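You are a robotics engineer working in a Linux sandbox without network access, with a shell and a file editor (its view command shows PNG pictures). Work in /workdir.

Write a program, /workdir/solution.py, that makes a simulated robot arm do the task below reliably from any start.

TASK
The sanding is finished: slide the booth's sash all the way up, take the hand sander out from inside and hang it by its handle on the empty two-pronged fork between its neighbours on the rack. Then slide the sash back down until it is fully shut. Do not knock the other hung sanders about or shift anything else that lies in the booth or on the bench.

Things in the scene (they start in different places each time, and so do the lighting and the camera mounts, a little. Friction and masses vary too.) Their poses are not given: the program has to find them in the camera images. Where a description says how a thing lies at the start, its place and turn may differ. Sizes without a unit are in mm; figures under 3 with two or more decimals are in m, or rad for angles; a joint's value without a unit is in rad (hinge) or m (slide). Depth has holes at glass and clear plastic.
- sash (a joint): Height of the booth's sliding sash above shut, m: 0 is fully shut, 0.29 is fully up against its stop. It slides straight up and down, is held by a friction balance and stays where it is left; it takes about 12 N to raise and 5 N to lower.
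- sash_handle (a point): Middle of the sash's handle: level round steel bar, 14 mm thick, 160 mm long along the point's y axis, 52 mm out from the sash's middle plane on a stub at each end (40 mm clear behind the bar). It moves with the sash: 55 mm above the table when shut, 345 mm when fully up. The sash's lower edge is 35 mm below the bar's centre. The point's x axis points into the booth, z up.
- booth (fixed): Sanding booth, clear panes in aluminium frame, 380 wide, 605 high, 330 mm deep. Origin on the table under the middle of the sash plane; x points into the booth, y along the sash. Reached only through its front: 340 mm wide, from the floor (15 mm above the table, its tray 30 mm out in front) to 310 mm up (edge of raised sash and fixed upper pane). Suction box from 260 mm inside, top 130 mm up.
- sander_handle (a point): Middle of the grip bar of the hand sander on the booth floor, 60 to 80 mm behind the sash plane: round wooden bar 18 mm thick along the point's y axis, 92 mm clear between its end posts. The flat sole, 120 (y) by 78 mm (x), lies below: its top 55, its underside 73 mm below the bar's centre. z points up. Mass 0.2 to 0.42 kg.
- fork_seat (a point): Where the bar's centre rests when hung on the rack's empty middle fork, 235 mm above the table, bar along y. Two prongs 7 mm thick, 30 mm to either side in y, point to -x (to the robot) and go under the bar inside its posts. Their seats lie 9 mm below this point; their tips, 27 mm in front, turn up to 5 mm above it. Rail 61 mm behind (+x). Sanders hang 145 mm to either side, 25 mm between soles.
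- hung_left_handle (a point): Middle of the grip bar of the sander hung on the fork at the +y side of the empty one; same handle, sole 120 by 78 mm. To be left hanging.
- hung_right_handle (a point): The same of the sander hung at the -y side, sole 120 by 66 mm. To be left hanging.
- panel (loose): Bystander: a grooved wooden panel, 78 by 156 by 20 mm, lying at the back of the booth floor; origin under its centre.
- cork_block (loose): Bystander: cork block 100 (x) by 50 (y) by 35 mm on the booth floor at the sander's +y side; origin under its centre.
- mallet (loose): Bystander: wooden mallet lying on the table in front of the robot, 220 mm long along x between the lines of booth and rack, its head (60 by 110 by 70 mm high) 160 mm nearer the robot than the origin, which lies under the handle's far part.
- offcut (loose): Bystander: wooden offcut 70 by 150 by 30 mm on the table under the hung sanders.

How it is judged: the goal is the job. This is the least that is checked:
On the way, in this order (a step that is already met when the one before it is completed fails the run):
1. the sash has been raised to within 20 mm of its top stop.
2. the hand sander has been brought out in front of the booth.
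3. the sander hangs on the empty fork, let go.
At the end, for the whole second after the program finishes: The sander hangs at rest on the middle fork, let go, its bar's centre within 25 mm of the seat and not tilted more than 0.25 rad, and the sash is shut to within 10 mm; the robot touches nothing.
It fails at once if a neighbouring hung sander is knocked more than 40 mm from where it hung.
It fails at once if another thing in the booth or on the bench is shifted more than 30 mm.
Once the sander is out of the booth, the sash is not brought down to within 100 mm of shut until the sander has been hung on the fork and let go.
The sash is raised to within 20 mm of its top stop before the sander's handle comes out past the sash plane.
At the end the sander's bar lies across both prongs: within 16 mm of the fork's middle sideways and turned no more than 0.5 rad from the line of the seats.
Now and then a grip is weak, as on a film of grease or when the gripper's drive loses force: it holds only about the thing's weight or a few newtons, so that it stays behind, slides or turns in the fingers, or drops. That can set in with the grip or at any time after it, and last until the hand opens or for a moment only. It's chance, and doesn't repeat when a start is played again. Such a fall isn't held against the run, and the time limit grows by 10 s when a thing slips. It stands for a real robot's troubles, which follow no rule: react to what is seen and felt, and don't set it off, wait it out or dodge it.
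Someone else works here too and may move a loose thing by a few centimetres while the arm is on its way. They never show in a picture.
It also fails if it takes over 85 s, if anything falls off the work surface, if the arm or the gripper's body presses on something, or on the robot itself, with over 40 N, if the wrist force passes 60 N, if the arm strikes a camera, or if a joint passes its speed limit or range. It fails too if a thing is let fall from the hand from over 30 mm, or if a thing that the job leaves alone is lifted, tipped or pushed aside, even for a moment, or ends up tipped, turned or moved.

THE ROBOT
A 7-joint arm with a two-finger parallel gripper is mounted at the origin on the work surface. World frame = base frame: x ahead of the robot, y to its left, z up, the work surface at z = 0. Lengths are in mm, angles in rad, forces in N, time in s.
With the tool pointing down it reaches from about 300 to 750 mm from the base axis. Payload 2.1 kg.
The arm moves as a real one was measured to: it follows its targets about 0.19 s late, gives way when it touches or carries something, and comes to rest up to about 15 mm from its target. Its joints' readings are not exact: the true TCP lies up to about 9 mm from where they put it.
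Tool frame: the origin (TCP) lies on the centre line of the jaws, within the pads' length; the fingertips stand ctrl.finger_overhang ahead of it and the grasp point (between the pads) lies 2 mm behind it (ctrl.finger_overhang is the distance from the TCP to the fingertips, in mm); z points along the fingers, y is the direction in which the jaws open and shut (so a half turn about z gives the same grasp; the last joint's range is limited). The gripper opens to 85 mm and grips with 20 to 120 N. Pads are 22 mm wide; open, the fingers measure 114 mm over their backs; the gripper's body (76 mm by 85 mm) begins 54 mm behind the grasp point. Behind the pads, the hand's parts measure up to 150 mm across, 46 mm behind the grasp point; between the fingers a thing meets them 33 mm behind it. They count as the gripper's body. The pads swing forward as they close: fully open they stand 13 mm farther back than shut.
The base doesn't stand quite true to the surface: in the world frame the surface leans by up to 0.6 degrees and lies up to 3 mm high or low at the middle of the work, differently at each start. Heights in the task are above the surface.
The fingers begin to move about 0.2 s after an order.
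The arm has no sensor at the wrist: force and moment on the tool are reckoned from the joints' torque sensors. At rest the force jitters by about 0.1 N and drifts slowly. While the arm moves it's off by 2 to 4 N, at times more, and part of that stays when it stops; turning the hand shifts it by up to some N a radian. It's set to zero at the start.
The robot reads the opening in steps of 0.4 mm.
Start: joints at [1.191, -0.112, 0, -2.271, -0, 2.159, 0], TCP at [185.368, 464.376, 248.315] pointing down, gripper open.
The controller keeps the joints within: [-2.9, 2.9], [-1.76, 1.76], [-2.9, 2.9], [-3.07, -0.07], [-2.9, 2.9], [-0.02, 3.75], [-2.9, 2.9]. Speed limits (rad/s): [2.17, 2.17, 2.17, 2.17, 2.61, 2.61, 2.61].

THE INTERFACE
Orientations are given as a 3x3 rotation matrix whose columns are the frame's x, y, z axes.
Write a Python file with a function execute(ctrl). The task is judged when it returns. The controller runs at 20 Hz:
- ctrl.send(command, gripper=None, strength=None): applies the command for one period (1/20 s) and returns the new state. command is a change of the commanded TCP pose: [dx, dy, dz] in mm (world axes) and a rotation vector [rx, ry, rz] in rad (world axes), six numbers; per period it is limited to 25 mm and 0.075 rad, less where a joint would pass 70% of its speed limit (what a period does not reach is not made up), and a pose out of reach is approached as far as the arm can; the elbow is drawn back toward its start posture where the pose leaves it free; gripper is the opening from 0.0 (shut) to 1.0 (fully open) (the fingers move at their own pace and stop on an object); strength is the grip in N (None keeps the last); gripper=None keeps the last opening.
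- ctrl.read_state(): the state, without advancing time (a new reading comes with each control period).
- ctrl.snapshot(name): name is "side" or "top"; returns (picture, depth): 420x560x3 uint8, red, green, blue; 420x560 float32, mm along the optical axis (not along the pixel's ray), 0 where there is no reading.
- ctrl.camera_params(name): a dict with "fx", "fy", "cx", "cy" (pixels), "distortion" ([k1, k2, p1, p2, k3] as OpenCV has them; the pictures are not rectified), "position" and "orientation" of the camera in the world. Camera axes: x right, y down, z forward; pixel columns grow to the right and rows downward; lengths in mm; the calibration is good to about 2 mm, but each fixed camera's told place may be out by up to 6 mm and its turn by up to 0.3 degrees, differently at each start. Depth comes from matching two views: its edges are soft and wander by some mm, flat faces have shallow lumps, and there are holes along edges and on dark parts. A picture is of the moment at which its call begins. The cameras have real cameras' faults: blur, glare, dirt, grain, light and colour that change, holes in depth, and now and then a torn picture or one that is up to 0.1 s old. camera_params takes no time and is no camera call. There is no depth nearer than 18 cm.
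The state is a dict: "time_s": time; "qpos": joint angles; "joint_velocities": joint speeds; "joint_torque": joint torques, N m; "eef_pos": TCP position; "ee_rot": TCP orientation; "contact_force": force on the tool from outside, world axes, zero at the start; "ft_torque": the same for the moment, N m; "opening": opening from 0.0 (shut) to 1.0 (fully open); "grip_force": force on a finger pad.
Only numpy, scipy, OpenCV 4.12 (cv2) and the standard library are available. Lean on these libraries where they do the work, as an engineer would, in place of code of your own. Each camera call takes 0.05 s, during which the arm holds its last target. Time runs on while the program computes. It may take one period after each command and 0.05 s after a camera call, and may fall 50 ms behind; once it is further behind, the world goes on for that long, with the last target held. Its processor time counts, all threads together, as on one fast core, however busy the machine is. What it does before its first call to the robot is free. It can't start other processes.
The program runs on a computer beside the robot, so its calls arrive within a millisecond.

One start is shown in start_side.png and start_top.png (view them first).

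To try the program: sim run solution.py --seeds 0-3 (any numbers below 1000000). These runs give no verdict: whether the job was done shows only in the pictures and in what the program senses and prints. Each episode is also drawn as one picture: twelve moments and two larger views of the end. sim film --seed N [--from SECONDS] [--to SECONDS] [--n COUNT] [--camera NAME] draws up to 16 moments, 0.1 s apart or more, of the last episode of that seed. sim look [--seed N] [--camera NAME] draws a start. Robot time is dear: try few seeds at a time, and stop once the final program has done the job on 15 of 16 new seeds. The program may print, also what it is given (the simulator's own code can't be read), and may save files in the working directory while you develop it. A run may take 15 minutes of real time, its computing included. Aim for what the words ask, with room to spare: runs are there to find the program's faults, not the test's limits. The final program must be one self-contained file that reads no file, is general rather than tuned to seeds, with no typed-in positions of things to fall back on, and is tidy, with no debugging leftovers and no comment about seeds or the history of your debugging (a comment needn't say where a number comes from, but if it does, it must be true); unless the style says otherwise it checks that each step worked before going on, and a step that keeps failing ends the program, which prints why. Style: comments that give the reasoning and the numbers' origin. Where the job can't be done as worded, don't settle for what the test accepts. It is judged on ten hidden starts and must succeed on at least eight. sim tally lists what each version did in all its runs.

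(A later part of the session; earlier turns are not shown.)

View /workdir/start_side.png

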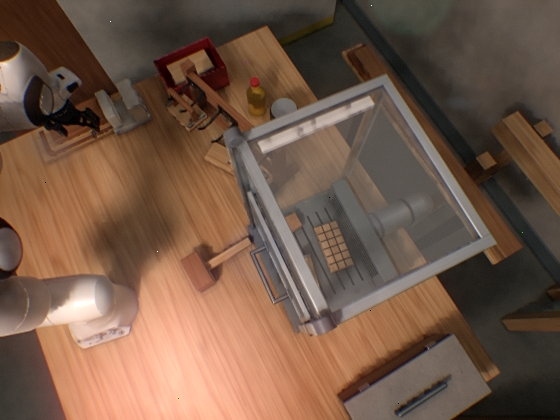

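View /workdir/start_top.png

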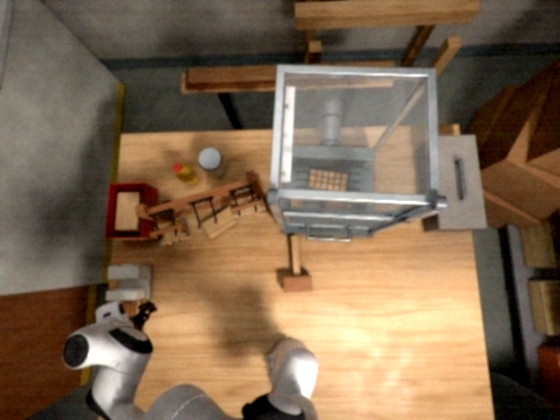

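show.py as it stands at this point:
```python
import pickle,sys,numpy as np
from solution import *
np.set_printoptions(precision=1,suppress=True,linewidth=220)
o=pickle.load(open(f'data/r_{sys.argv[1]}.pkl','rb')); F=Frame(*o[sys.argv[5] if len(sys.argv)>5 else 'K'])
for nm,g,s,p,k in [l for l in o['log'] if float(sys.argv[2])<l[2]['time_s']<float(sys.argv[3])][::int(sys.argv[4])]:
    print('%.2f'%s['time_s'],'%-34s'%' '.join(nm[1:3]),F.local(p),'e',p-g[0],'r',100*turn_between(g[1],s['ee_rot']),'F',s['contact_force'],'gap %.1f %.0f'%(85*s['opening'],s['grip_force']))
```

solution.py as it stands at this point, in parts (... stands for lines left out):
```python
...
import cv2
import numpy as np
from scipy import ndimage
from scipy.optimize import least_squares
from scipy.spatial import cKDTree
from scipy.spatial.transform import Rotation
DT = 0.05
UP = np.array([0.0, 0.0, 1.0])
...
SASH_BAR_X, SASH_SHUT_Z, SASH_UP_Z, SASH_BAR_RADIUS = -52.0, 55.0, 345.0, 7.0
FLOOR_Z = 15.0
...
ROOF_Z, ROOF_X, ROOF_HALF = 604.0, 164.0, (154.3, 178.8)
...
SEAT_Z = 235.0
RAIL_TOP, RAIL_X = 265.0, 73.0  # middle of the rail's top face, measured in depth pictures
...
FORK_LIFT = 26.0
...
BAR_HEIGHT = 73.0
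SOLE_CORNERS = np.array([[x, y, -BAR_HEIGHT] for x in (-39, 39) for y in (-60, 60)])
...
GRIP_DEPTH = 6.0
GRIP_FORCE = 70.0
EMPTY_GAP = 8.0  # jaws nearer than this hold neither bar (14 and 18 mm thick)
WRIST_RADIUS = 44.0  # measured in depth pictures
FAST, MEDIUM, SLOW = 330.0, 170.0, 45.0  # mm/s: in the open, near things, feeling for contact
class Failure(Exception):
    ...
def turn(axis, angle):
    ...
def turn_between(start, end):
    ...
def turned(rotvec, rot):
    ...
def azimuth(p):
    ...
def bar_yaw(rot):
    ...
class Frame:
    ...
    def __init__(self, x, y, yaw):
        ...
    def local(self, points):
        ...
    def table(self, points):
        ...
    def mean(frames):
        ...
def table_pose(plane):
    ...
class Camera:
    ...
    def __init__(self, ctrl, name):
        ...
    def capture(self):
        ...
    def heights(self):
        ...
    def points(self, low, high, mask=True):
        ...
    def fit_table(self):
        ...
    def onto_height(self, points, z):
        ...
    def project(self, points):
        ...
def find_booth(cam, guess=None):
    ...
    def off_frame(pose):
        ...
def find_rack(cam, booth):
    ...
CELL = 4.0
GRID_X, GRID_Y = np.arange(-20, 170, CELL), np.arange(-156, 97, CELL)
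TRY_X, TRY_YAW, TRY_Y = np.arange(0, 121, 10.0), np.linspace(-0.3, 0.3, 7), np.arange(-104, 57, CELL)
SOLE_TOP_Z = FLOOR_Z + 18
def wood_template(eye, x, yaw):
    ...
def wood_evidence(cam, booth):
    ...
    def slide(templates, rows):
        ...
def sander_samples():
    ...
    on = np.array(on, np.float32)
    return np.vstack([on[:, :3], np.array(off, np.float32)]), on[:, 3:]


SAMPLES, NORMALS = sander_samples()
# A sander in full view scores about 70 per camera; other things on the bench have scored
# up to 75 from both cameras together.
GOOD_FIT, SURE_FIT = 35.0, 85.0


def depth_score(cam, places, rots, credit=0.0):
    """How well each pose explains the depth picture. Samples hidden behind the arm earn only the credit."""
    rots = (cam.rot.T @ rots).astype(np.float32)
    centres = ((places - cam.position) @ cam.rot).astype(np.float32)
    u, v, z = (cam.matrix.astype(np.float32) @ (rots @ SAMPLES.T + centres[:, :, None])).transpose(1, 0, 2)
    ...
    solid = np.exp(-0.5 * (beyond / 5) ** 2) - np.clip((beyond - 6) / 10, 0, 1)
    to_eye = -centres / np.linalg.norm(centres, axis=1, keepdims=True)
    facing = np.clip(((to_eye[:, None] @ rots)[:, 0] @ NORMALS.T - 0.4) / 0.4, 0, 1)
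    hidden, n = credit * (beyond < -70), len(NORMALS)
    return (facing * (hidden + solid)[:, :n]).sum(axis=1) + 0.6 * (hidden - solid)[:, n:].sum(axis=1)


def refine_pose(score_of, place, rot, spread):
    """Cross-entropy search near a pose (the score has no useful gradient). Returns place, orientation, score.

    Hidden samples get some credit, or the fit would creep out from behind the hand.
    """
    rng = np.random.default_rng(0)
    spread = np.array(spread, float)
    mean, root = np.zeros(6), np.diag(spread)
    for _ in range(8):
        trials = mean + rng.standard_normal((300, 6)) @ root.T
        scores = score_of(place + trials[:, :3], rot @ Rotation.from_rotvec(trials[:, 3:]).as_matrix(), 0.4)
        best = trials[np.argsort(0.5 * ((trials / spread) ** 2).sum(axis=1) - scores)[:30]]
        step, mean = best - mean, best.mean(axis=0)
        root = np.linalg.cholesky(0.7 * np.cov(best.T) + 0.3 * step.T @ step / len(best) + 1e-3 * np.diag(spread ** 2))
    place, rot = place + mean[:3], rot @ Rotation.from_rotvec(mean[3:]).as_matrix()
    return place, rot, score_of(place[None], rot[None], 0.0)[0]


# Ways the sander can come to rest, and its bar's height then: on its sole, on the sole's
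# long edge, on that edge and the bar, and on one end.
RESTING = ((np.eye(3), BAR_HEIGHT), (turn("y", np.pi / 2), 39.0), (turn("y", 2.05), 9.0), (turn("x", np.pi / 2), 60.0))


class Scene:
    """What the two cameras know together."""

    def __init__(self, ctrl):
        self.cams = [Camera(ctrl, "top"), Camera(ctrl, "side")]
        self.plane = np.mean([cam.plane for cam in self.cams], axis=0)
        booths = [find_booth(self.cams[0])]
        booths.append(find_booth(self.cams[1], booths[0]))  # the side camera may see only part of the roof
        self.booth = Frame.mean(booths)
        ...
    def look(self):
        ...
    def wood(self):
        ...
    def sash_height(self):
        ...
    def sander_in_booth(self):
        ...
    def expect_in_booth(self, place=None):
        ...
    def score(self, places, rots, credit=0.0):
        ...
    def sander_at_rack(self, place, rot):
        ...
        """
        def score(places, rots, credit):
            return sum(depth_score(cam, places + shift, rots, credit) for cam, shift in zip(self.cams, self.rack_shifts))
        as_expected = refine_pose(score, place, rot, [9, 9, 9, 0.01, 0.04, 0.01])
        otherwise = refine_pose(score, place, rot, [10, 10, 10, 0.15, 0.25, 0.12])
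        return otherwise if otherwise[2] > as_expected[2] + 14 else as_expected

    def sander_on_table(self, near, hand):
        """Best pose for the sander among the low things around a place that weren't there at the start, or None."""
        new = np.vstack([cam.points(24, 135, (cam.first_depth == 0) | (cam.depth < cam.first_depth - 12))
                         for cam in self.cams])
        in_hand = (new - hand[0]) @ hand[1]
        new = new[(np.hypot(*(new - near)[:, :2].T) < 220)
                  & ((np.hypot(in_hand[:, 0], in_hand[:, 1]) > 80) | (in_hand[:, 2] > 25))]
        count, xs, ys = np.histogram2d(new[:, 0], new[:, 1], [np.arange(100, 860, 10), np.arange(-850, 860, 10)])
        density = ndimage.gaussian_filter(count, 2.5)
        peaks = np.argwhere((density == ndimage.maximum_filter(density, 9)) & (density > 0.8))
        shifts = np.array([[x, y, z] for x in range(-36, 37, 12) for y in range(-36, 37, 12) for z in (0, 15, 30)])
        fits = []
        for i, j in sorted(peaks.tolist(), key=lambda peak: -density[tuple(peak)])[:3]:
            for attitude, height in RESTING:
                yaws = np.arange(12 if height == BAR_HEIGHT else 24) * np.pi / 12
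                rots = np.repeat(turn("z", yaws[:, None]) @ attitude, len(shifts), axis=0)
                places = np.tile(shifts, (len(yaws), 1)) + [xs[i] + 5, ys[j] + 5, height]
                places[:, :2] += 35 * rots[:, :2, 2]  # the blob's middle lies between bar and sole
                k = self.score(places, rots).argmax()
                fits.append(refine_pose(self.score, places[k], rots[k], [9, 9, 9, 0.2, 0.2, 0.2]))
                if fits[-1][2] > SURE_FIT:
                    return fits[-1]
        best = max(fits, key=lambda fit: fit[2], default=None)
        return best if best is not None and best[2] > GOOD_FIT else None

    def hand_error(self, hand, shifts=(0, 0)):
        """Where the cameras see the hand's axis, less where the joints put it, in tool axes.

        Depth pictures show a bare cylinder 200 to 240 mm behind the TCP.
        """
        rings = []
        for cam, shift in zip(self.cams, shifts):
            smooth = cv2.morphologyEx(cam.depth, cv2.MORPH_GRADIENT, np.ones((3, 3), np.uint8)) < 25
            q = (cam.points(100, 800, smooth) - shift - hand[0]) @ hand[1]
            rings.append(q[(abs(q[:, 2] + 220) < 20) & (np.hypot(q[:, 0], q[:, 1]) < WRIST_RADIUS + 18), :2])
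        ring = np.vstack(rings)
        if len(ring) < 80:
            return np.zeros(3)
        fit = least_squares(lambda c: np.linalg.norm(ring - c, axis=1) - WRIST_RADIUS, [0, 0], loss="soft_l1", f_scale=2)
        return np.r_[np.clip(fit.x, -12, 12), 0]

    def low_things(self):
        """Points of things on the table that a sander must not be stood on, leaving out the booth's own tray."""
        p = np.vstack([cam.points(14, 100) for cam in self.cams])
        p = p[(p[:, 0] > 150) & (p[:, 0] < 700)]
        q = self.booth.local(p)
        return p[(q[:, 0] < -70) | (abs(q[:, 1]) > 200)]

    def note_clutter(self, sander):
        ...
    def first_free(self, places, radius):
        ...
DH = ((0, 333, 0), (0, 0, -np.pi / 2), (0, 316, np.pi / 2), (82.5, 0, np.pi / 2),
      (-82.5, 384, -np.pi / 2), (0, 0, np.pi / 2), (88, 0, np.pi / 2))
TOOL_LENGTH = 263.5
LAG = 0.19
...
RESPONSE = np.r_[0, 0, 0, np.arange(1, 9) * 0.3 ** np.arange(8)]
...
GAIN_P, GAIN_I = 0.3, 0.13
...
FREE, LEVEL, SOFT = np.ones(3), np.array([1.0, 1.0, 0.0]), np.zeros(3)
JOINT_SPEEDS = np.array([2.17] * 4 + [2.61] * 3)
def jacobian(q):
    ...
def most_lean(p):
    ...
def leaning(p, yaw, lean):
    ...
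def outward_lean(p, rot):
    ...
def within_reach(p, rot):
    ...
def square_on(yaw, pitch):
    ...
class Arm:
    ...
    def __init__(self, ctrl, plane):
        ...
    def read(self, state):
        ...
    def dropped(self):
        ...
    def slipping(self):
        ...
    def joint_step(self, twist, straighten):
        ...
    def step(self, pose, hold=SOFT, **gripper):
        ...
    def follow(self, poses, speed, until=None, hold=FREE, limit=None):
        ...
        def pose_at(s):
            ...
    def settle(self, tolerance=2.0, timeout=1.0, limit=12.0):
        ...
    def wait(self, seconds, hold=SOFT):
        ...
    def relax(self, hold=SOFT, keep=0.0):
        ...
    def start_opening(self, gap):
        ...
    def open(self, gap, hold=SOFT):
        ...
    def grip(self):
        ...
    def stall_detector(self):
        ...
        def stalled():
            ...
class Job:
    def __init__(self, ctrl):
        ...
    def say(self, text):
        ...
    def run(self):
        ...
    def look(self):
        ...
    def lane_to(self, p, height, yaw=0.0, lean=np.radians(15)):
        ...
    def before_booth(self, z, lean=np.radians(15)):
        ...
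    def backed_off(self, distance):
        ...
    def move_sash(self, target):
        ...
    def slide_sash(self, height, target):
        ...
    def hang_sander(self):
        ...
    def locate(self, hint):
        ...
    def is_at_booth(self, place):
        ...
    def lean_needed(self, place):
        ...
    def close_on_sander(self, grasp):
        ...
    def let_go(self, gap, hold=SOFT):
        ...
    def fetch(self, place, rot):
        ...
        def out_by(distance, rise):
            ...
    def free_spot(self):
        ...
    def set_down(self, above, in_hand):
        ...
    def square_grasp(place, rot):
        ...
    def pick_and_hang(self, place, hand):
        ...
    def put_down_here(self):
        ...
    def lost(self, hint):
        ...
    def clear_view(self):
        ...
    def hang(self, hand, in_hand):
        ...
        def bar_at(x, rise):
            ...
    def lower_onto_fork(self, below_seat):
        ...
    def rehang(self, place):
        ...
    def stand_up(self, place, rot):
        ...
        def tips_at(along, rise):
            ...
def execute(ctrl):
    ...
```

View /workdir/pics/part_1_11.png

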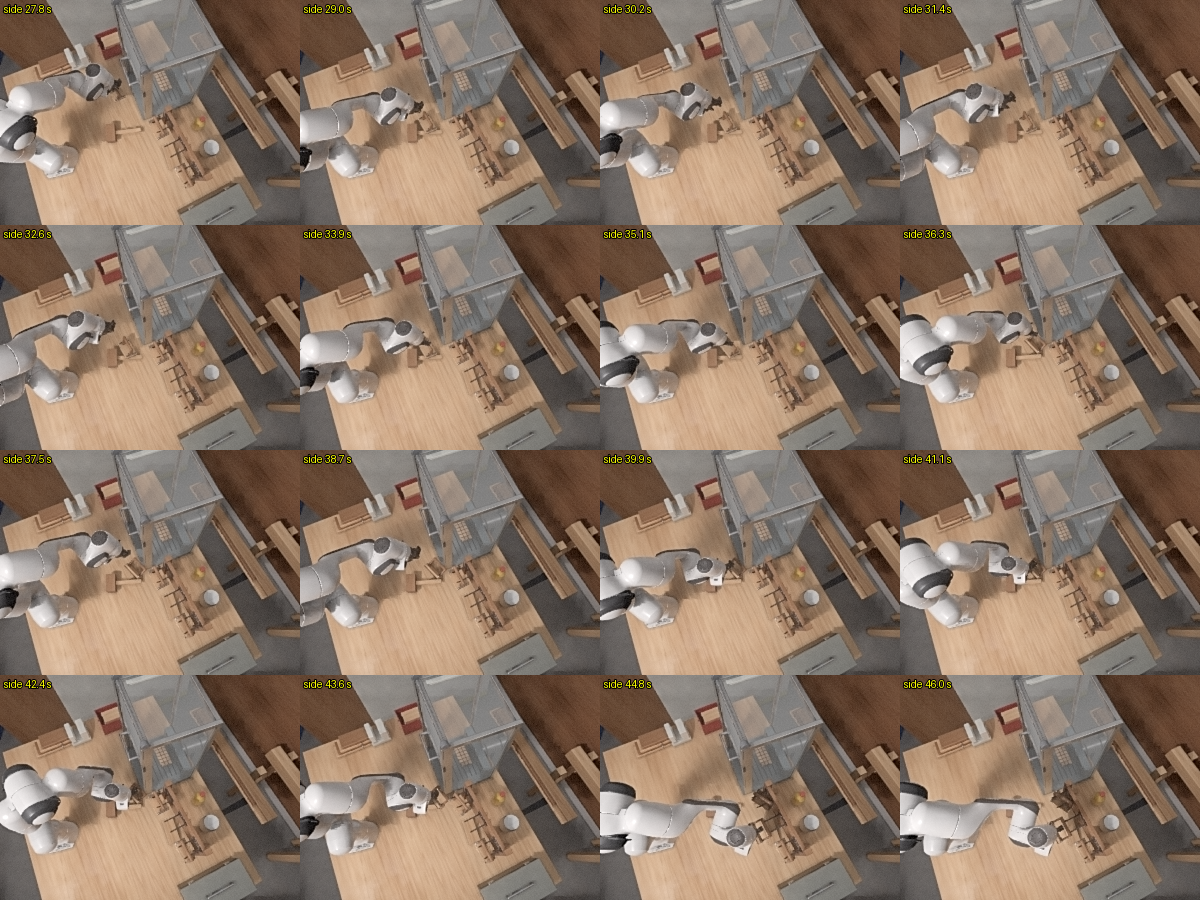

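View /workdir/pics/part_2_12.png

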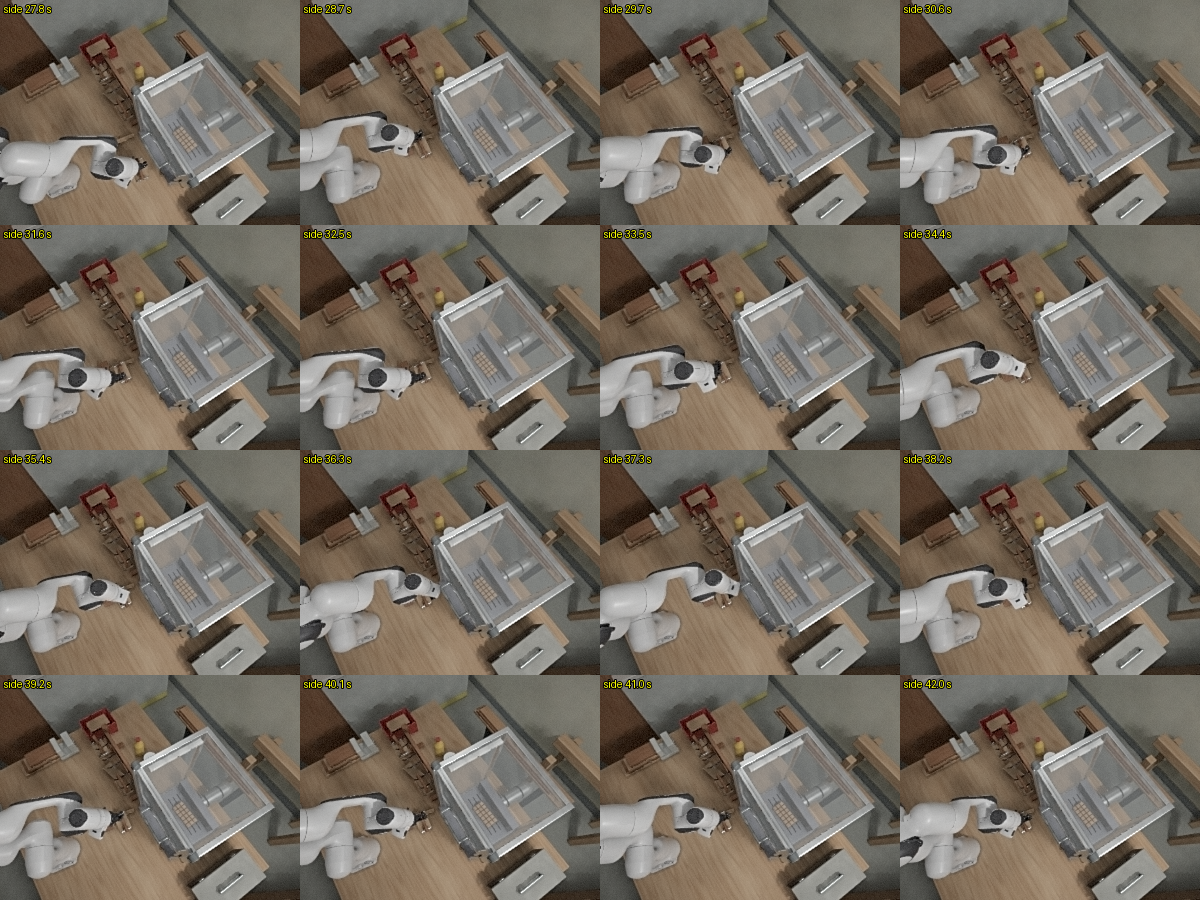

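```bash
cd /workdir && cat he.py; cat > ov2.py <<'E'
from he import *
import time
rows=[]
for f,t in [a.split(':') for a in sys.argv[1:]]:
    o=pickle.load(open(f'data/r_{f}.pkl','rb')); W,org=table_pose(o['plane']); row=[]
    sh=sorted(o['shots'],key=lambda x:abs(x[1]['time_s']-float(t)))[:2]; sh.sort(key=lambda x:x[1]['time_s']); cams=[mk(o,n,im,d) for n,s,im,d in sh]
    sc=Scene.__new__(Scene); sc.cams=cams
    s=sh[1][1]; p=(s['eef_pos']-org)@W; R=s['ee_rot']
    for c,x in zip(cams,o['shots']): c.first_depth=(x[3]/8.).astype(np.float32)
    near=[l[3] for l in o['log'] if l[2]['time_s']<s['time_s'] and any('let_go' in n or 'stand_up' in n for n in l[0]) and l[3][2]<150][-1]
    t0=time.time(); fit=sc.sander_on_table(near,(p,R)); pl,ro,q=fit or (near,np.eye(3),0)
    print(f,s['time_s'],'hand',p,'fit',pl,ro[:,2],q,'%.2f s'%(time.time()-t0))
    for c in cams:
        u=c.project(pl); a=(u-45).astype(int); K=4
        h=cv2.applyColorMap(np.clip((np.nan_to_num(c.heights(),neginf=-20)+10)/150*255,0,255).astype(np.uint8),cv2.COLORMAP_TURBO)
        for im in (c.image[...,::-1],h):
            im=cv2.resize(im[a[1]:a[1]+90,a[0]:a[0]+90],None,fx=K,fy=K,interpolation=cv2.INTER_CUBIC)
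            def ln(P,col): cv2.polylines(im,[((c.project(pl+np.array(P)@ro.T)-a+.5)*K).astype(np.int32)],True,col,1)
            ln([[-39,-60,-55],[39,-60,-55],[39,60,-55],[-39,60,-55]],(0,255,0)); ln([[0,-52,0],[0,52,0],[0,52,-55],[0,-52,-55]],(255,255,255)); row.append(im)
    rows.append(np.hstack(row))
cv2.imwrite('pics/o.png',np.vstack(rows))
E
python3 ov2.py 5130:31 5130:39 5130:56; python3 show.py 5130 52.3 54 1 B
```

View /workdir/pics/o.png

```text
import pickle,sys,numpy as np
from solution import *
np.set_printoptions(precision=1,suppress=True,linewidth=220)
def mk(o,n,im,d):
    c=Camera.__new__(Camera); c.name=n; c.matrix,c.position,c.rot=o['par'][n]; u,v=np.meshgrid(np.arange(560),np.arange(420))
    c.rays=np.dstack([u,v,np.ones_like(u)])@(c.rot@np.linalg.inv(c.matrix)).T; c.image=im; c.depth=d.astype(np.float32)/8; c.templates=None; return c
if __name__=='__main__':
 for f in sys.argv[1:]:
  o=pickle.load(open(f'data/r_{f}.pkl','rb')); W,org=table_pose(o['plane']); print(f,o['shifts'])
  for n,s,im,d in o['shots'][2:]:
    c=mk(o,n,im,d); p=(s['eef_pos']-org)@W; R=W.T@s['ee_rot']; out=[]
    g=cv2.morphologyEx(c.depth,cv2.MORPH_GRADIENT,np.ones((3,3)))
    L=(c.points(100,800,g<25)-p)@R
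    for lo,hi,r in((110,160,39),(200,240,44)):
        q=L[(-L[:,2]>lo)&(-L[:,2]<hi)&(np.hypot(L[:,0],L[:,1])<62)]
        if len(q)<15: out.append('-'); continue
        x=least_squares(lambda v:np.hypot(q[:,0]-v[0],q[:,1]-v[1])-r,[0,0],loss='soft_l1',f_scale=2); out.append((len(q),x.x,round(x.fun.std(),1)))
    print(round(s['time_s'],1),n[:3],p,np.linalg.norm(s['joint_velocities']).round(2),out)
5130 31.7417 hand [ 343.4 -113.3  231. ] fit [356.1 -56.   75.3] [-0.9  0.1 -0.3] 46.015560339494925 0.88 s
5130 39.4667 hand [366.9 -65.8 231.2] fit [365.  -60.9  91.5] [ 0.1 -0.3  0.9] 94.3169805046314 0.08 s
5130 56.4167 hand [ 347.1 -114.7  229.9] fit [ 341.4 -107.    72.5] [0. 0. 1.] 93.11965805393064 0.08 s
52.32 step:1137 follow:625               [-106.1  -38.2   92.1] e [ 10.6 -17.6 -69.8] r [ 1.7 -1.7 -6.8] F [ 2.1 -0.2 -3.4] gap 16.0 68
52.37 step:1137 follow:625               [-105.5  -38.8  104. ] e [ 16.2 -31.  -59.4] r [  2.   -3.8 -13.5] F [ 1.7 -1.7 -2.6] gap 16.0 68
52.42 step:1137 follow:625               [-104.8  -38.8  117.9] e [ 21.9 -43.8 -47.1] r [  2.   -5.5 -18.9] F [ 3.5 -1.2  0.2] gap 16.0 68
52.47 step:1137 follow:625               [-105.2  -36.9  131.7] e [ 26.6 -54.5 -34.8] r [  2.   -6.7 -22.7] F [ 3.5 -0.7 -0.3] gap 16.0 68
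52.52 step:1137 follow:625               [-106.9  -31.7  143.7] e [ 30.1 -62.1 -24.4] r [  1.9  -7.5 -25.4] F [ 2.3 -0.8 -0.6] gap 16.0 68
52.57 step:1137 follow:625               [-109.6  -23.4  153.2] e [ 32.8 -66.4 -16.5] r [  2.   -8.1 -27.4] F [ 3.2 -0.2 -0.4] gap 16.0 68
52.62 step:1137 follow:625               [-113.3  -12.5  160. ] e [ 30.7 -71.  -10. ] r [  1.3  -6.2 -23.1] F [ 2.8  1.3 -1.2] gap 16.0 68
52.67 step:1137 follow:625               [-118.     0.1  164.3] e [ 26.6 -74.6  -5.7] r [  0.3  -3.6 -17. ] F [ 1.2 -0.2 -0.5] gap 16.0 68
52.72 step:1137 follow:625               [-123.5   13.6  166.9] e [ 21.8 -77.3  -3.1] r [ -0.5  -1.4 -11.6] F [ 1.4  0.7 -1.4] gap 16.4 47
52.77 step:1137 follow:625               [-129.    28.2  168.1] e [ 17.1 -79.   -1.9] r [-1.3  0.1 -7.8] F [ 2.1  0.4 -1.3] gap 16.8 37
52.82 step:1137 follow:625               [-133.5   43.4  168.7] e [ 13.3 -61.3  -1.3] r [-1.1  0.7 -4.7] F [ 1.6  1.2 -1.3] gap 16.8 36
52.87 step:1137 follow:625               [-136.9   59.3  168.6] e [ 10.7 -40.8  -1.2] r [-0.8  0.9 -2.2] F [ 2.   3.4 -1.8] gap 16.8 35
52.92 step:1137 follow:625               [-139.7   75.5  168.2] e [  8.8 -17.7  -1.5] r [-0.7  0.9 -0.3] F [ 2.2  4.1 -2.5] gap 16.8 35
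52.97 step:1137 follow:625               [-142.1   88.9  167.9] e [ 7.1  4.7 -1.7] r [-0.7  0.8  1. ] F [ 2.4  5.4 -1.4] gap 16.8 35
53.02 step:1137 follow:625               [-144.4   97.   167.8] e [ 5.2 22.3  0.4] r [-0.9  0.6  1.5] F [ 1.7  4.4 -1.3] gap 16.0 68
53.07 step:1137 follow:625               [-146.4   99.8  167.9] e [ 3.3 25.1 14. ] r [-0.9  0.5  1.2] F [ 2.3  4.6 -1.3] gap 16.0 68
53.12 step:1137 follow:625               [-148.    98.3  168.2] e [ 1.7 23.8 29.3] r [-0.7  0.4  0.8] F [ 1.2  2.5 -0.9] gap 16.0 68
53.17 step:1137 follow:625               [-149.2   94.3  168.4] e [ 0.3 19.8 43.1] r [-0.4  0.3  0.4] F [ 1.6  2.5 -0.7] gap 16.0 68
53.22 step:1137 follow:625               [-150.5   89.   167.4] e [-1.4 14.6 54.4] r [-0.4 -0.1  0.1] F [ 1.3  0.3 -0.3] gap 16.0 68
53.27 step:1137 follow:625               [-151.2   83.5  164.2] e [-2.2  9.2 62.3] r [-0.7 -0.8 -0.1] F [ 2.   0.1 -0.1] gap 16.0 68
53.32 step:1137 follow:625               [-151.3   78.9  158.2] e [-2.6  4.6 65.9] r [-1.  -1.2 -0.1] F [ 1.8  1.  -0.7] gap 16.0 68
53.37 step:1137 follow:625               [-151.6   75.7  149.5] e [-3.1  1.4 65.3] r [-1.2 -1.5 -0.2] F [1.3 0.6 0. ] gap 16.0 68
53.42 step:1137 follow:625               [-152.2   74.   138.7] e [-3.8 -0.3 61.3] r [-1.2 -1.4 -0.2] F [ 1.4  2.5 -2.2] gap 16.0 68
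53.47 step:1137 follow:625               [-153.1   73.2  126.8] e [-4.7 -1.  54.8] r [-1.2 -1.1 -0.2] F [ 2.   1.1 -2.5] gap 16.0 68
53.52 step:1137 follow:625               [-154.2   73.   114.8] e [-5.8 -1.2 46.6] r [-1.  -0.7 -0.2] F [ 1.8  1.5 -1.5] gap 16.0 68
53.57 step:1137 follow:625               [-155.2   73.1  103.3] e [-6.8 -1.  36.3] r [-0.8 -0.2 -0.2] F [ 2.   2.2 -2.7] gap 16.0 68
53.62 step:1137 wait:644                 [-156.2   73.6   92.9] e [-7.8 -0.5 25.9] r [-0.6  0.3 -0.2] F [ 1.2  1.1 -3.3] gap 16.0 68
53.67 step:1137 wait:644                 [-157.4   74.3   83.8] e [-8.9  0.3 16.8] r [-0.4  0.8 -0.2] F [ 1.2  2.1 -2.8] gap 16.0 68
53.72 step:1137 wait:644                 [-158.3   75.    76.2] e [-9.8  1.1  9.2] r [-0.3  1.   0. ] F [-8.5  7.9 23.1] gap 16.0 74
53.77 step:1137 wait:644                 [-157.8   75.8   72.3] e [-9.3  1.8  5.3] r [-0.5  0.5  0.1] F [-2.2  4.   6.5] gap 16.0 72
53.82 step:1137 wait:644                 [-155.6   75.7   72.8] e [-7.1  1.6  5.8] r [-0.5  0.5  0.2] F [-1.4  0.6  8.1] gap 16.0 73
53.87 step:1137 wait:644                 [-155.    75.7   72.7] e [-6.4  1.5  5.7] r [-0.5  0.5  0.1] F [-2.1  2.5  8.8] gap 16.0 73
53.92 step:1137 follow:625               [-154.6   75.6   72.8] e [-4.5  1.   4.3] r [-0.5  0.5  0.1] F [-2.5  2.6  8.9] gap 16.0 73
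53.97 step:1137 follow:625               [-154.6   75.6   72.8] e [-1.5  0.3  1.4] r [-0.5  0.5  0.1] F [-2.4  2.5  8.8] gap 16.0 73
```

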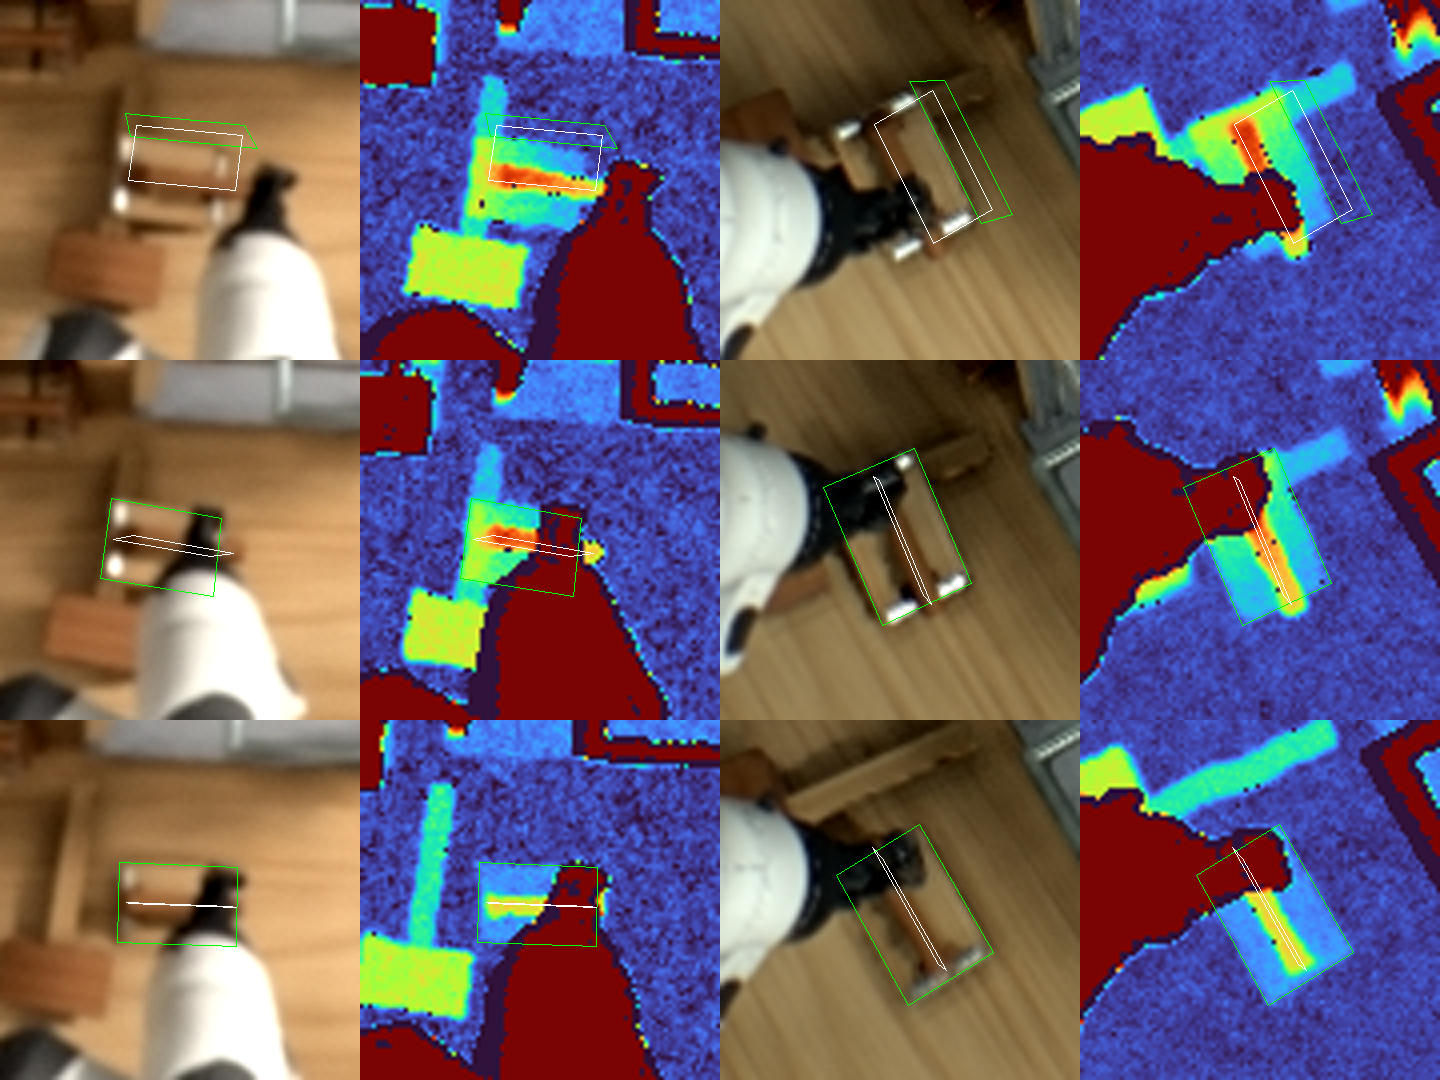

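```bash
cd /workdir && cat > syn.py <<'E'
from he import *
import time,glob,os
def box(lo,hi,st=1.2):
    g=[np.arange(a,b+.1,st) for a,b in zip(lo,hi)]; out=[]
    for k in range(3):
        for v in (lo[k],hi[k]):
            gg=list(g); gg[k]=np.array([v]); out.append(np.stack(np.meshgrid(*gg),-1).reshape(-1,3))
    return np.vstack(out)
a=np.linspace(0,6.28,40); ys=np.arange(-58,58,1.2)
BODY=np.vstack([box((-39,-60,-73),(39,60,-55)),box((-8,46,-55),(8,58,5)),box((-8,-58,-55),(8,-46,5)),np.array([[9*np.sin(t),y,9*np.cos(t)] for t in a for y in ys])])
def render(c,P,base,rng):
    d=np.where(base>0,base,1e4).copy(); z=((P-c.position)@c.rot)[:,2]; u=np.round(c.project(P)).astype(int)
    m=np.full_like(d,1e4); np.minimum.at(m,(u[:,1],u[:,0]),z+1); k=m<d; d[k]=m[k]+rng.normal(0,1.5,k.sum())
    b=cv2.GaussianBlur(np.where(d>9e3,base.max(),d).astype(np.float32),(0,0),.6); k2=cv2.dilate(k.astype(np.uint8),np.ones((3,3)))>0
    return np.where(k2,b,base).astype(np.float32)
rng=np.random.default_rng(1); fs=sorted(glob.glob('data/r_*.pkl'),key=os.path.getmtime)[-6:]
res={}
for f in fs:
    o=pickle.load(open(f,'rb')); cams=[mk(o,n,im,d) for n,s,im,d in o['shots'][:2]]; sc=Scene.__new__(Scene); sc.cams=cams; sc.booth=Frame(*o['B'])
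    for c in cams: c.first_depth=c.depth
    low=np.vstack([c.points(15,100) for c in cams]); low=low[(abs(low[:,1])<170)&(low[:,0]>220)&(low[:,0]<min(o['B'][0],o['K'][0])-50)]; mid=np.median(low,0)
    for kind in ('tx','ty','txy','side','sidebar','end')*2:
        att={'tx':turn('x',rng.uniform(.1,.65)),'ty':turn('y',rng.uniform(.1,.65)),'txy':turn('x',rng.uniform(-.4,.4))@turn('y',rng.uniform(-.5,.5)),'side':turn('x',rng.uniform(-.35,.35))@turn('y',rng.uniform(1.2,1.7)),'sidebar':turn('x',rng.uniform(-.3,.3))@turn('y',rng.uniform(1.8,2.4)),'end':turn('x',rng.uniform(1.2,1.6))}[kind]
        R=turn('z',rng.uniform(0,6.28))@att; P=BODY@R.T; pl=np.r_[rng.uniform(370,420),mid[1]+rng.choice([-1,1])*rng.uniform(50,110),-P[:,2].min()+rng.uniform(0,8)]; pl[:2]+=35*R[:2,2]
        for c in cams: c.depth=render(c,P+pl,c.first_depth,rng)
        t=time.process_time(); fit=sc.sander_on_table(pl+[20,40,0],(np.array([200,400,300.]),np.diag([1,-1,-1.]))); t=time.process_time()-t
        ok=fit is not None and np.linalg.norm(fit[0]-pl)<10 and fit[1][:,2]@R[:,2]>np.cos(.25) and abs(fit[1][:,1]@R[:,1])>np.cos(.2)
        res.setdefault(kind,[]).append((ok,fit[2] if fit else 0,sc.score(pl[None],R[None])[0],t))
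for k,v in res.items():
    v=np.array(v); print(k,int(v[:,0].sum()),len(v),'ok',np.sort(v[v[:,0]>0,1]).round(),'bad',v[v[:,0]==0,1].round(),'true',v[v[:,0]==0,2].round(),'t %.2f'%v[:,3].mean())
E
OMP_NUM_THREADS=1 python3 syn.py
```

```text
tx 5 12 ok [153. 159. 171. 172. 186.] bad [ 71.  84.  97.  94.  61. 115.  50.] true [173. 176. 159. 185. 190. 142. 141.] t 0.18
ty 8 12 ok [107. 128. 128. 140. 147. 161. 187. 188.] bad [87. 98. 89. 90.] true [126. 132. 135. 129.] t 0.12
txy 12 12 ok [122. 130. 130. 139. 152. 155. 168. 175. 180. 182. 187. 188.] bad [] true [] t 0.07
side 5 12 ok [75. 80. 84. 85. 87.] bad [84. 53. 78. 74. 75. 66. 85.] true [75. 70. 88. 73. 74. 70. 67.] t 0.37
sidebar 0 12 ok [] bad [ 93. 104. 103. 108.  97.  64. 105. 106. 117. 114. 102.  78.] true [113. 100.  82. 106.  77.  73.  77. 114.  84. 112. 104. 101.] t 0.12
end 4 12 ok [62. 62. 62. 63.] bad [47. 51. 42. 54. 75. 80. 44. 73.] true [57. 57. 47. 42. 46. 44. 43. 44.] t 0.37
```

```bash
cd /workdir && python3 - <<'E'
exec(open('ed.py').read())
rep('''def refine_pose(score_of''','''def share_explained(points, places, rots):
    """For each pose, the share of the points that lie on the sander, taken as four boxes."""
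    x, y, z = ((points.astype(np.float32) - places[:, None].astype(np.float32)) @ rots.astype(np.float32)).transpose(2, 0, 1)
    x, y = abs(x), abs(y)
    sole = np.maximum(np.maximum(x - 39, y - 60), abs(z + 64) - 9)
    bar = np.maximum(np.maximum(x - 9, y - 58), abs(z) - 9)
    posts = np.maximum(np.maximum(x - 9, abs(y - 52) - 6), abs(z + 28) - 28)
    return np.exp(-0.5 * (np.minimum(np.minimum(sole, bar), posts) / 5) ** 2).mean(axis=1)


def refine_pose(score_of''')
between("# Ways the sander can come to rest","\n\nclass Scene",'''# Ways the sander can come to rest: on its sole, the same with an end or an edge propped up
# (on the mallet, say), on the sole's long edge, on that edge and the bar, and on one end.
RESTING = [np.eye(3), turn("x", 0.4), turn("y", 0.45), turn("y", np.pi / 2), turn("y", 2.05), turn("x", np.pi / 2)]
''')
between("    def sander_on_table(","    def hand_error",'''    def sander_on_table(self, near, hand):
        """Best pose for the sander among the low things around a place that weren't there at the start.

        Returns its place, its orientation and the share of the new thing it explains, or None.
        """
        new = np.vstack([cam.points(14, 135, (cam.first_depth == 0) | (cam.depth < cam.first_depth - 12))
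                         for cam in self.cams])
        in_hand = (new - hand[0]) @ hand[1]
        new = new[(np.hypot(*(new - near)[:, :2].T) < 260)
                  & ((np.hypot(in_hand[:, 0], in_hand[:, 1]) > 80) | (in_hand[:, 2] > 25))]
        count, xs, ys = np.histogram2d(new[:, 0], new[:, 1], [np.arange(100, 860, 10), np.arange(-850, 860, 10)])
        density = ndimage.gaussian_filter(count, 2.5)
        peaks = np.argwhere((density == ndimage.maximum_filter(density, 9)) & (density > 0.8))
        fits = []
        for i, j in sorted(peaks.tolist(), key=lambda peak: -density[tuple(peak)])[:2]:
            blob = new[np.hypot(new[:, 0] - xs[i] - 5, new[:, 1] - ys[j] - 5) < 90]
            for attitude in RESTING:
                fits.append(self.fit_blob(blob[::len(blob) // 100 + 1], attitude))
                if fits[-1][3] > SURE_FIT and fits[-1][2] > SURE_SHARE:
                    return fits[-1][:3]
        place, rot, share, score = max(fits, key=lambda fit: fit[3] + SHARE_WEIGHT * fit[2], default=[0] * 4)
        return (place, rot, share) if score > GOOD_FIT else None

    def fit_blob(self, blob, attitude):
        """Fit the sander to a blob of points, starting from one attitude at every turn.

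        The depth score alone favours a standing sander, which shows the most, so the share
        of the blob that a pose explains counts too. Returns place, orientation, share, score.
        """
        def score(places, rots, credit=0.0):
            return self.score(places, rots, credit) + SHARE_WEIGHT * share_explained(blob, places, rots)

        shifts = np.array([[x, y, z] for x in range(-24, 25, 12) for y in range(-24, 25, 12) for z in (0, 12, 24)])
        rots = np.repeat(turn("z", np.arange(24)[:, None] * np.pi / 12) @ attitude, len(shifts), axis=0)
        height = -(SAMPLES[:len(NORMALS)] @ attitude[2]).min()
        places = np.tile(shifts, (24, 1)) + [*blob[:, :2].mean(axis=0), height]
        places[:, :2] += 40 * rots[:, :2, 2]  # the blob's middle lies between bar and sole
        best = score(places, rots).argmax()
        place, rot, total = refine_pose(score, places[best], rots[best], [9, 9, 9, 0.2, 0.2, 0.2])
        share = share_explained(blob, place[None], rot[None])[0]
        return place, rot, share, total - SHARE_WEIGHT * share

''')
rep("GOOD_FIT, SURE_FIT = 35.0, 85.0\n","GOOD_FIT, SURE_FIT = 35.0, 60.0\nSURE_SHARE, SHARE_WEIGHT = 0.75, 200.0\n")
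save()
s=open('syn.py').read().replace("fit[2] if fit else 0,sc.score","100*fit[2] if fit else 0,sc.score"); open('syn.py','w').write(s)
E
OMP_NUM_THREADS=1 python3 syn.py
cat > real.py <<'E'
from he import *
import glob,os,time
for f in sorted(glob.glob('data/r_*.pkl'),key=os.path.getmtime)[-14:]:
    o=pickle.load(open(f,'rb')); W,org=table_pose(o['plane'])
    for k in range(2,len(o['shots']),2):
        sh=o['shots'][k:k+2]; s=sh[1][1]; t=s['time_s']
        nm=[l[0] for l in o['log'] if l[2]['time_s']<t][-1]
        lg=[l[3] for l in o['log'] if l[2]['time_s']<t and any('let_go' in n for n in l[0])]
        if not any('locate' in n for n in nm) or not lg: continue
        cams=[mk(o,n,im,d) for n,s_,im,d in sh]; sc=Scene.__new__(Scene); sc.cams=cams; sc.booth=Frame(*o['B'])
        for c,x in zip(cams,o['shots']): c.first_depth=(x[3]/8.).astype(np.float32)
        p=(s['eef_pos']-org)@W; t0=time.process_time(); fit=sc.sander_on_table(lg[-1],(p,s['ee_rot'])); t0=time.process_time()-t0
        print(f[-8:-4],'%.1f'%t,lg[-1],fit and (fit[0],fit[1][:,2]*10,round(float(fit[2]),2),round(float(sc.score(fit[0][None],fit[1][None])[0]))),'%.2f s'%t0)
E
OMP_NUM_THREADS=1 python3 real.py
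```

```text
tx 11 12 ok [77. 80. 82. 83. 85. 86. 86. 87. 88. 90. 91.] bad [77.] true [159.] t 0.09
ty 12 12 ok [85. 85. 86. 87. 88. 89. 90. 90. 91. 91. 91. 92.] bad [] true [] t 0.09
txy 12 12 ok [84. 85. 85. 86. 86. 86. 87. 87. 89. 90. 92. 92.] bad [] true [] t 0.09
side 5 12 ok [81. 81. 84. 85. 88.] bad [80. 80. 75. 77. 77. 78. 80.] true [75. 73. 78. 74. 71. 78. 79.] t 0.22
sidebar 10 12 ok [86. 89. 89. 90. 91. 91. 92. 93. 93. 95.] bad [80. 77.] true [77. 77.] t 0.34
end 11 12 ok [73. 74. 77. 79. 79. 81. 81. 81. 82. 82. 87.] bad [65.] true [47.] t 0.49
5667 24.4 [ 473.5 -270.    75.5] (array([ 450.8, -271.3,   74.4]), array([-0.2,  0.1, 10. ]), 0.71, 87) 1.02 s
5667 38.7 [488.7 318.1 238.9] None 0.01 s
5129 23.9 [410.3 272.2  79. ] (array([385.9, 266.6,  73.4]), array([ 0.1,  0. , 10. ]), 0.73, 97) 1.00 s
5129 38.4 [ 556.5 -293.3  242. ] None 0.54 s
4723 23.8 [372.5 271.6  72.6] (array([362.6, 261. ,  73.8]), array([ 0.1,  0.1, 10. ]), 0.75, 106) 1.04 s
4723 38.0 [ 478.7 -280.3  238.1] None 0.56 s
5386 24.4 [ 437.2 -264.9   72.4] (array([ 415.6, -258. ,   73. ]), array([-0.1, -0.1, 10. ]), 0.81, 109) 0.08 s
5386 32.1 [ 414.2 -257.3  131.4] (array([ 425.1, -258.1,   73.8]), array([ 0.2, -0.1, 10. ]), 0.8, 132) 0.08 s
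5386 46.6 [501.  326.5 241.2] None 0.86 s
5597 22.8 [452.1 262.8  73.6] (array([436.2, 257.7,  73. ]), array([ 0.3,  0.2, 10. ]), 0.76, 89) 0.09 s
5597 35.6 [ 491.1 -259.8  228.5] None 0.42 s
4735 23.9 [ 363.1 -256.7   80.8] (array([ 341.7, -247.9,   72.9]), array([-0.2,  0.1, 10. ]), 0.76, 107) 0.08 s
4735 37.3 [527.2 286.8 232.7] None 0.01 s
4877 24.0 [382.1 255.8  77.4] (array([363.1, 247. ,  72.7]), array([ 0.2,  0.2, 10. ]), 0.74, 107) 0.89 s
4877 37.2 [ 515.8 -296.1  234.7] None 0.43 s
5461 23.9 [ 436.  -252.1   80.5] (array([ 416.6, -246. ,   74.4]), array([-0., -0., 10.]), 0.73, 96) 0.96 s
5461 36.3 [538.8 182.1 235.1] None 0.94 s
4766 23.5 [368.3 268.6  75.9] (array([353.1, 257.1,  73.2]), array([ 0., -0., 10.]), 0.73, 115) 0.52 s
4766 30.7 [367.  176.5  69.3] (array([357.3, 179.4,  72.9]), array([ 0.2,  0. , 10. ]), 0.74, 122) 1.02 s
4766 43.7 [ 500.7 -253.8  233. ] None 0.50 s
5770 23.7 [ 468.9 -265.7   78. ] (array([ 453.5, -258.1,   72.7]), array([ 0.1,  0.2, 10. ]), 0.76, 93) 0.10 s
5770 31.2 [ 464.2 -385.4   74. ] (array([ 458.4, -369.4,   73.2]), array([-0.1,  0. , 10. ]), 0.76, 115) 0.11 s
5770 45.1 [553.5 263.  233.8] None 0.01 s
5130 23.6 [ 400.4 -286.4   76.2] (array([ 379.2, -277. ,   72.5]), array([-0.,  0., 10.]), 0.78, 98) 0.09 s
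5130 31.7 [ 360.6 -114.5  126.1] (array([358.8, -67.7,  92.5]), array([ 0.2, -4.3,  9. ]), 0.7, 125) 1.01 s
5130 39.5 [ 360.6 -114.5  126.1] (array([365.3, -63. ,  92.1]), array([ 0.7, -3.6,  9.3]), 0.73, 94) 1.05 s
5130 48.3 [ 400.8 -254.1   90.6] (array([ 395. , -227.2,   73.1]), array([ 0.2, -0.4, 10. ]), 0.67, 102) 1.04 s
5130 56.4 [ 362.4 -118.1   72.8] (array([ 341.8, -106.3,   73.5]), array([ 0.2,  0.1, 10. ]), 0.77, 95) 0.09 s
5130 69.3 [493.1 254.3 231.8] None 0.50 s
```

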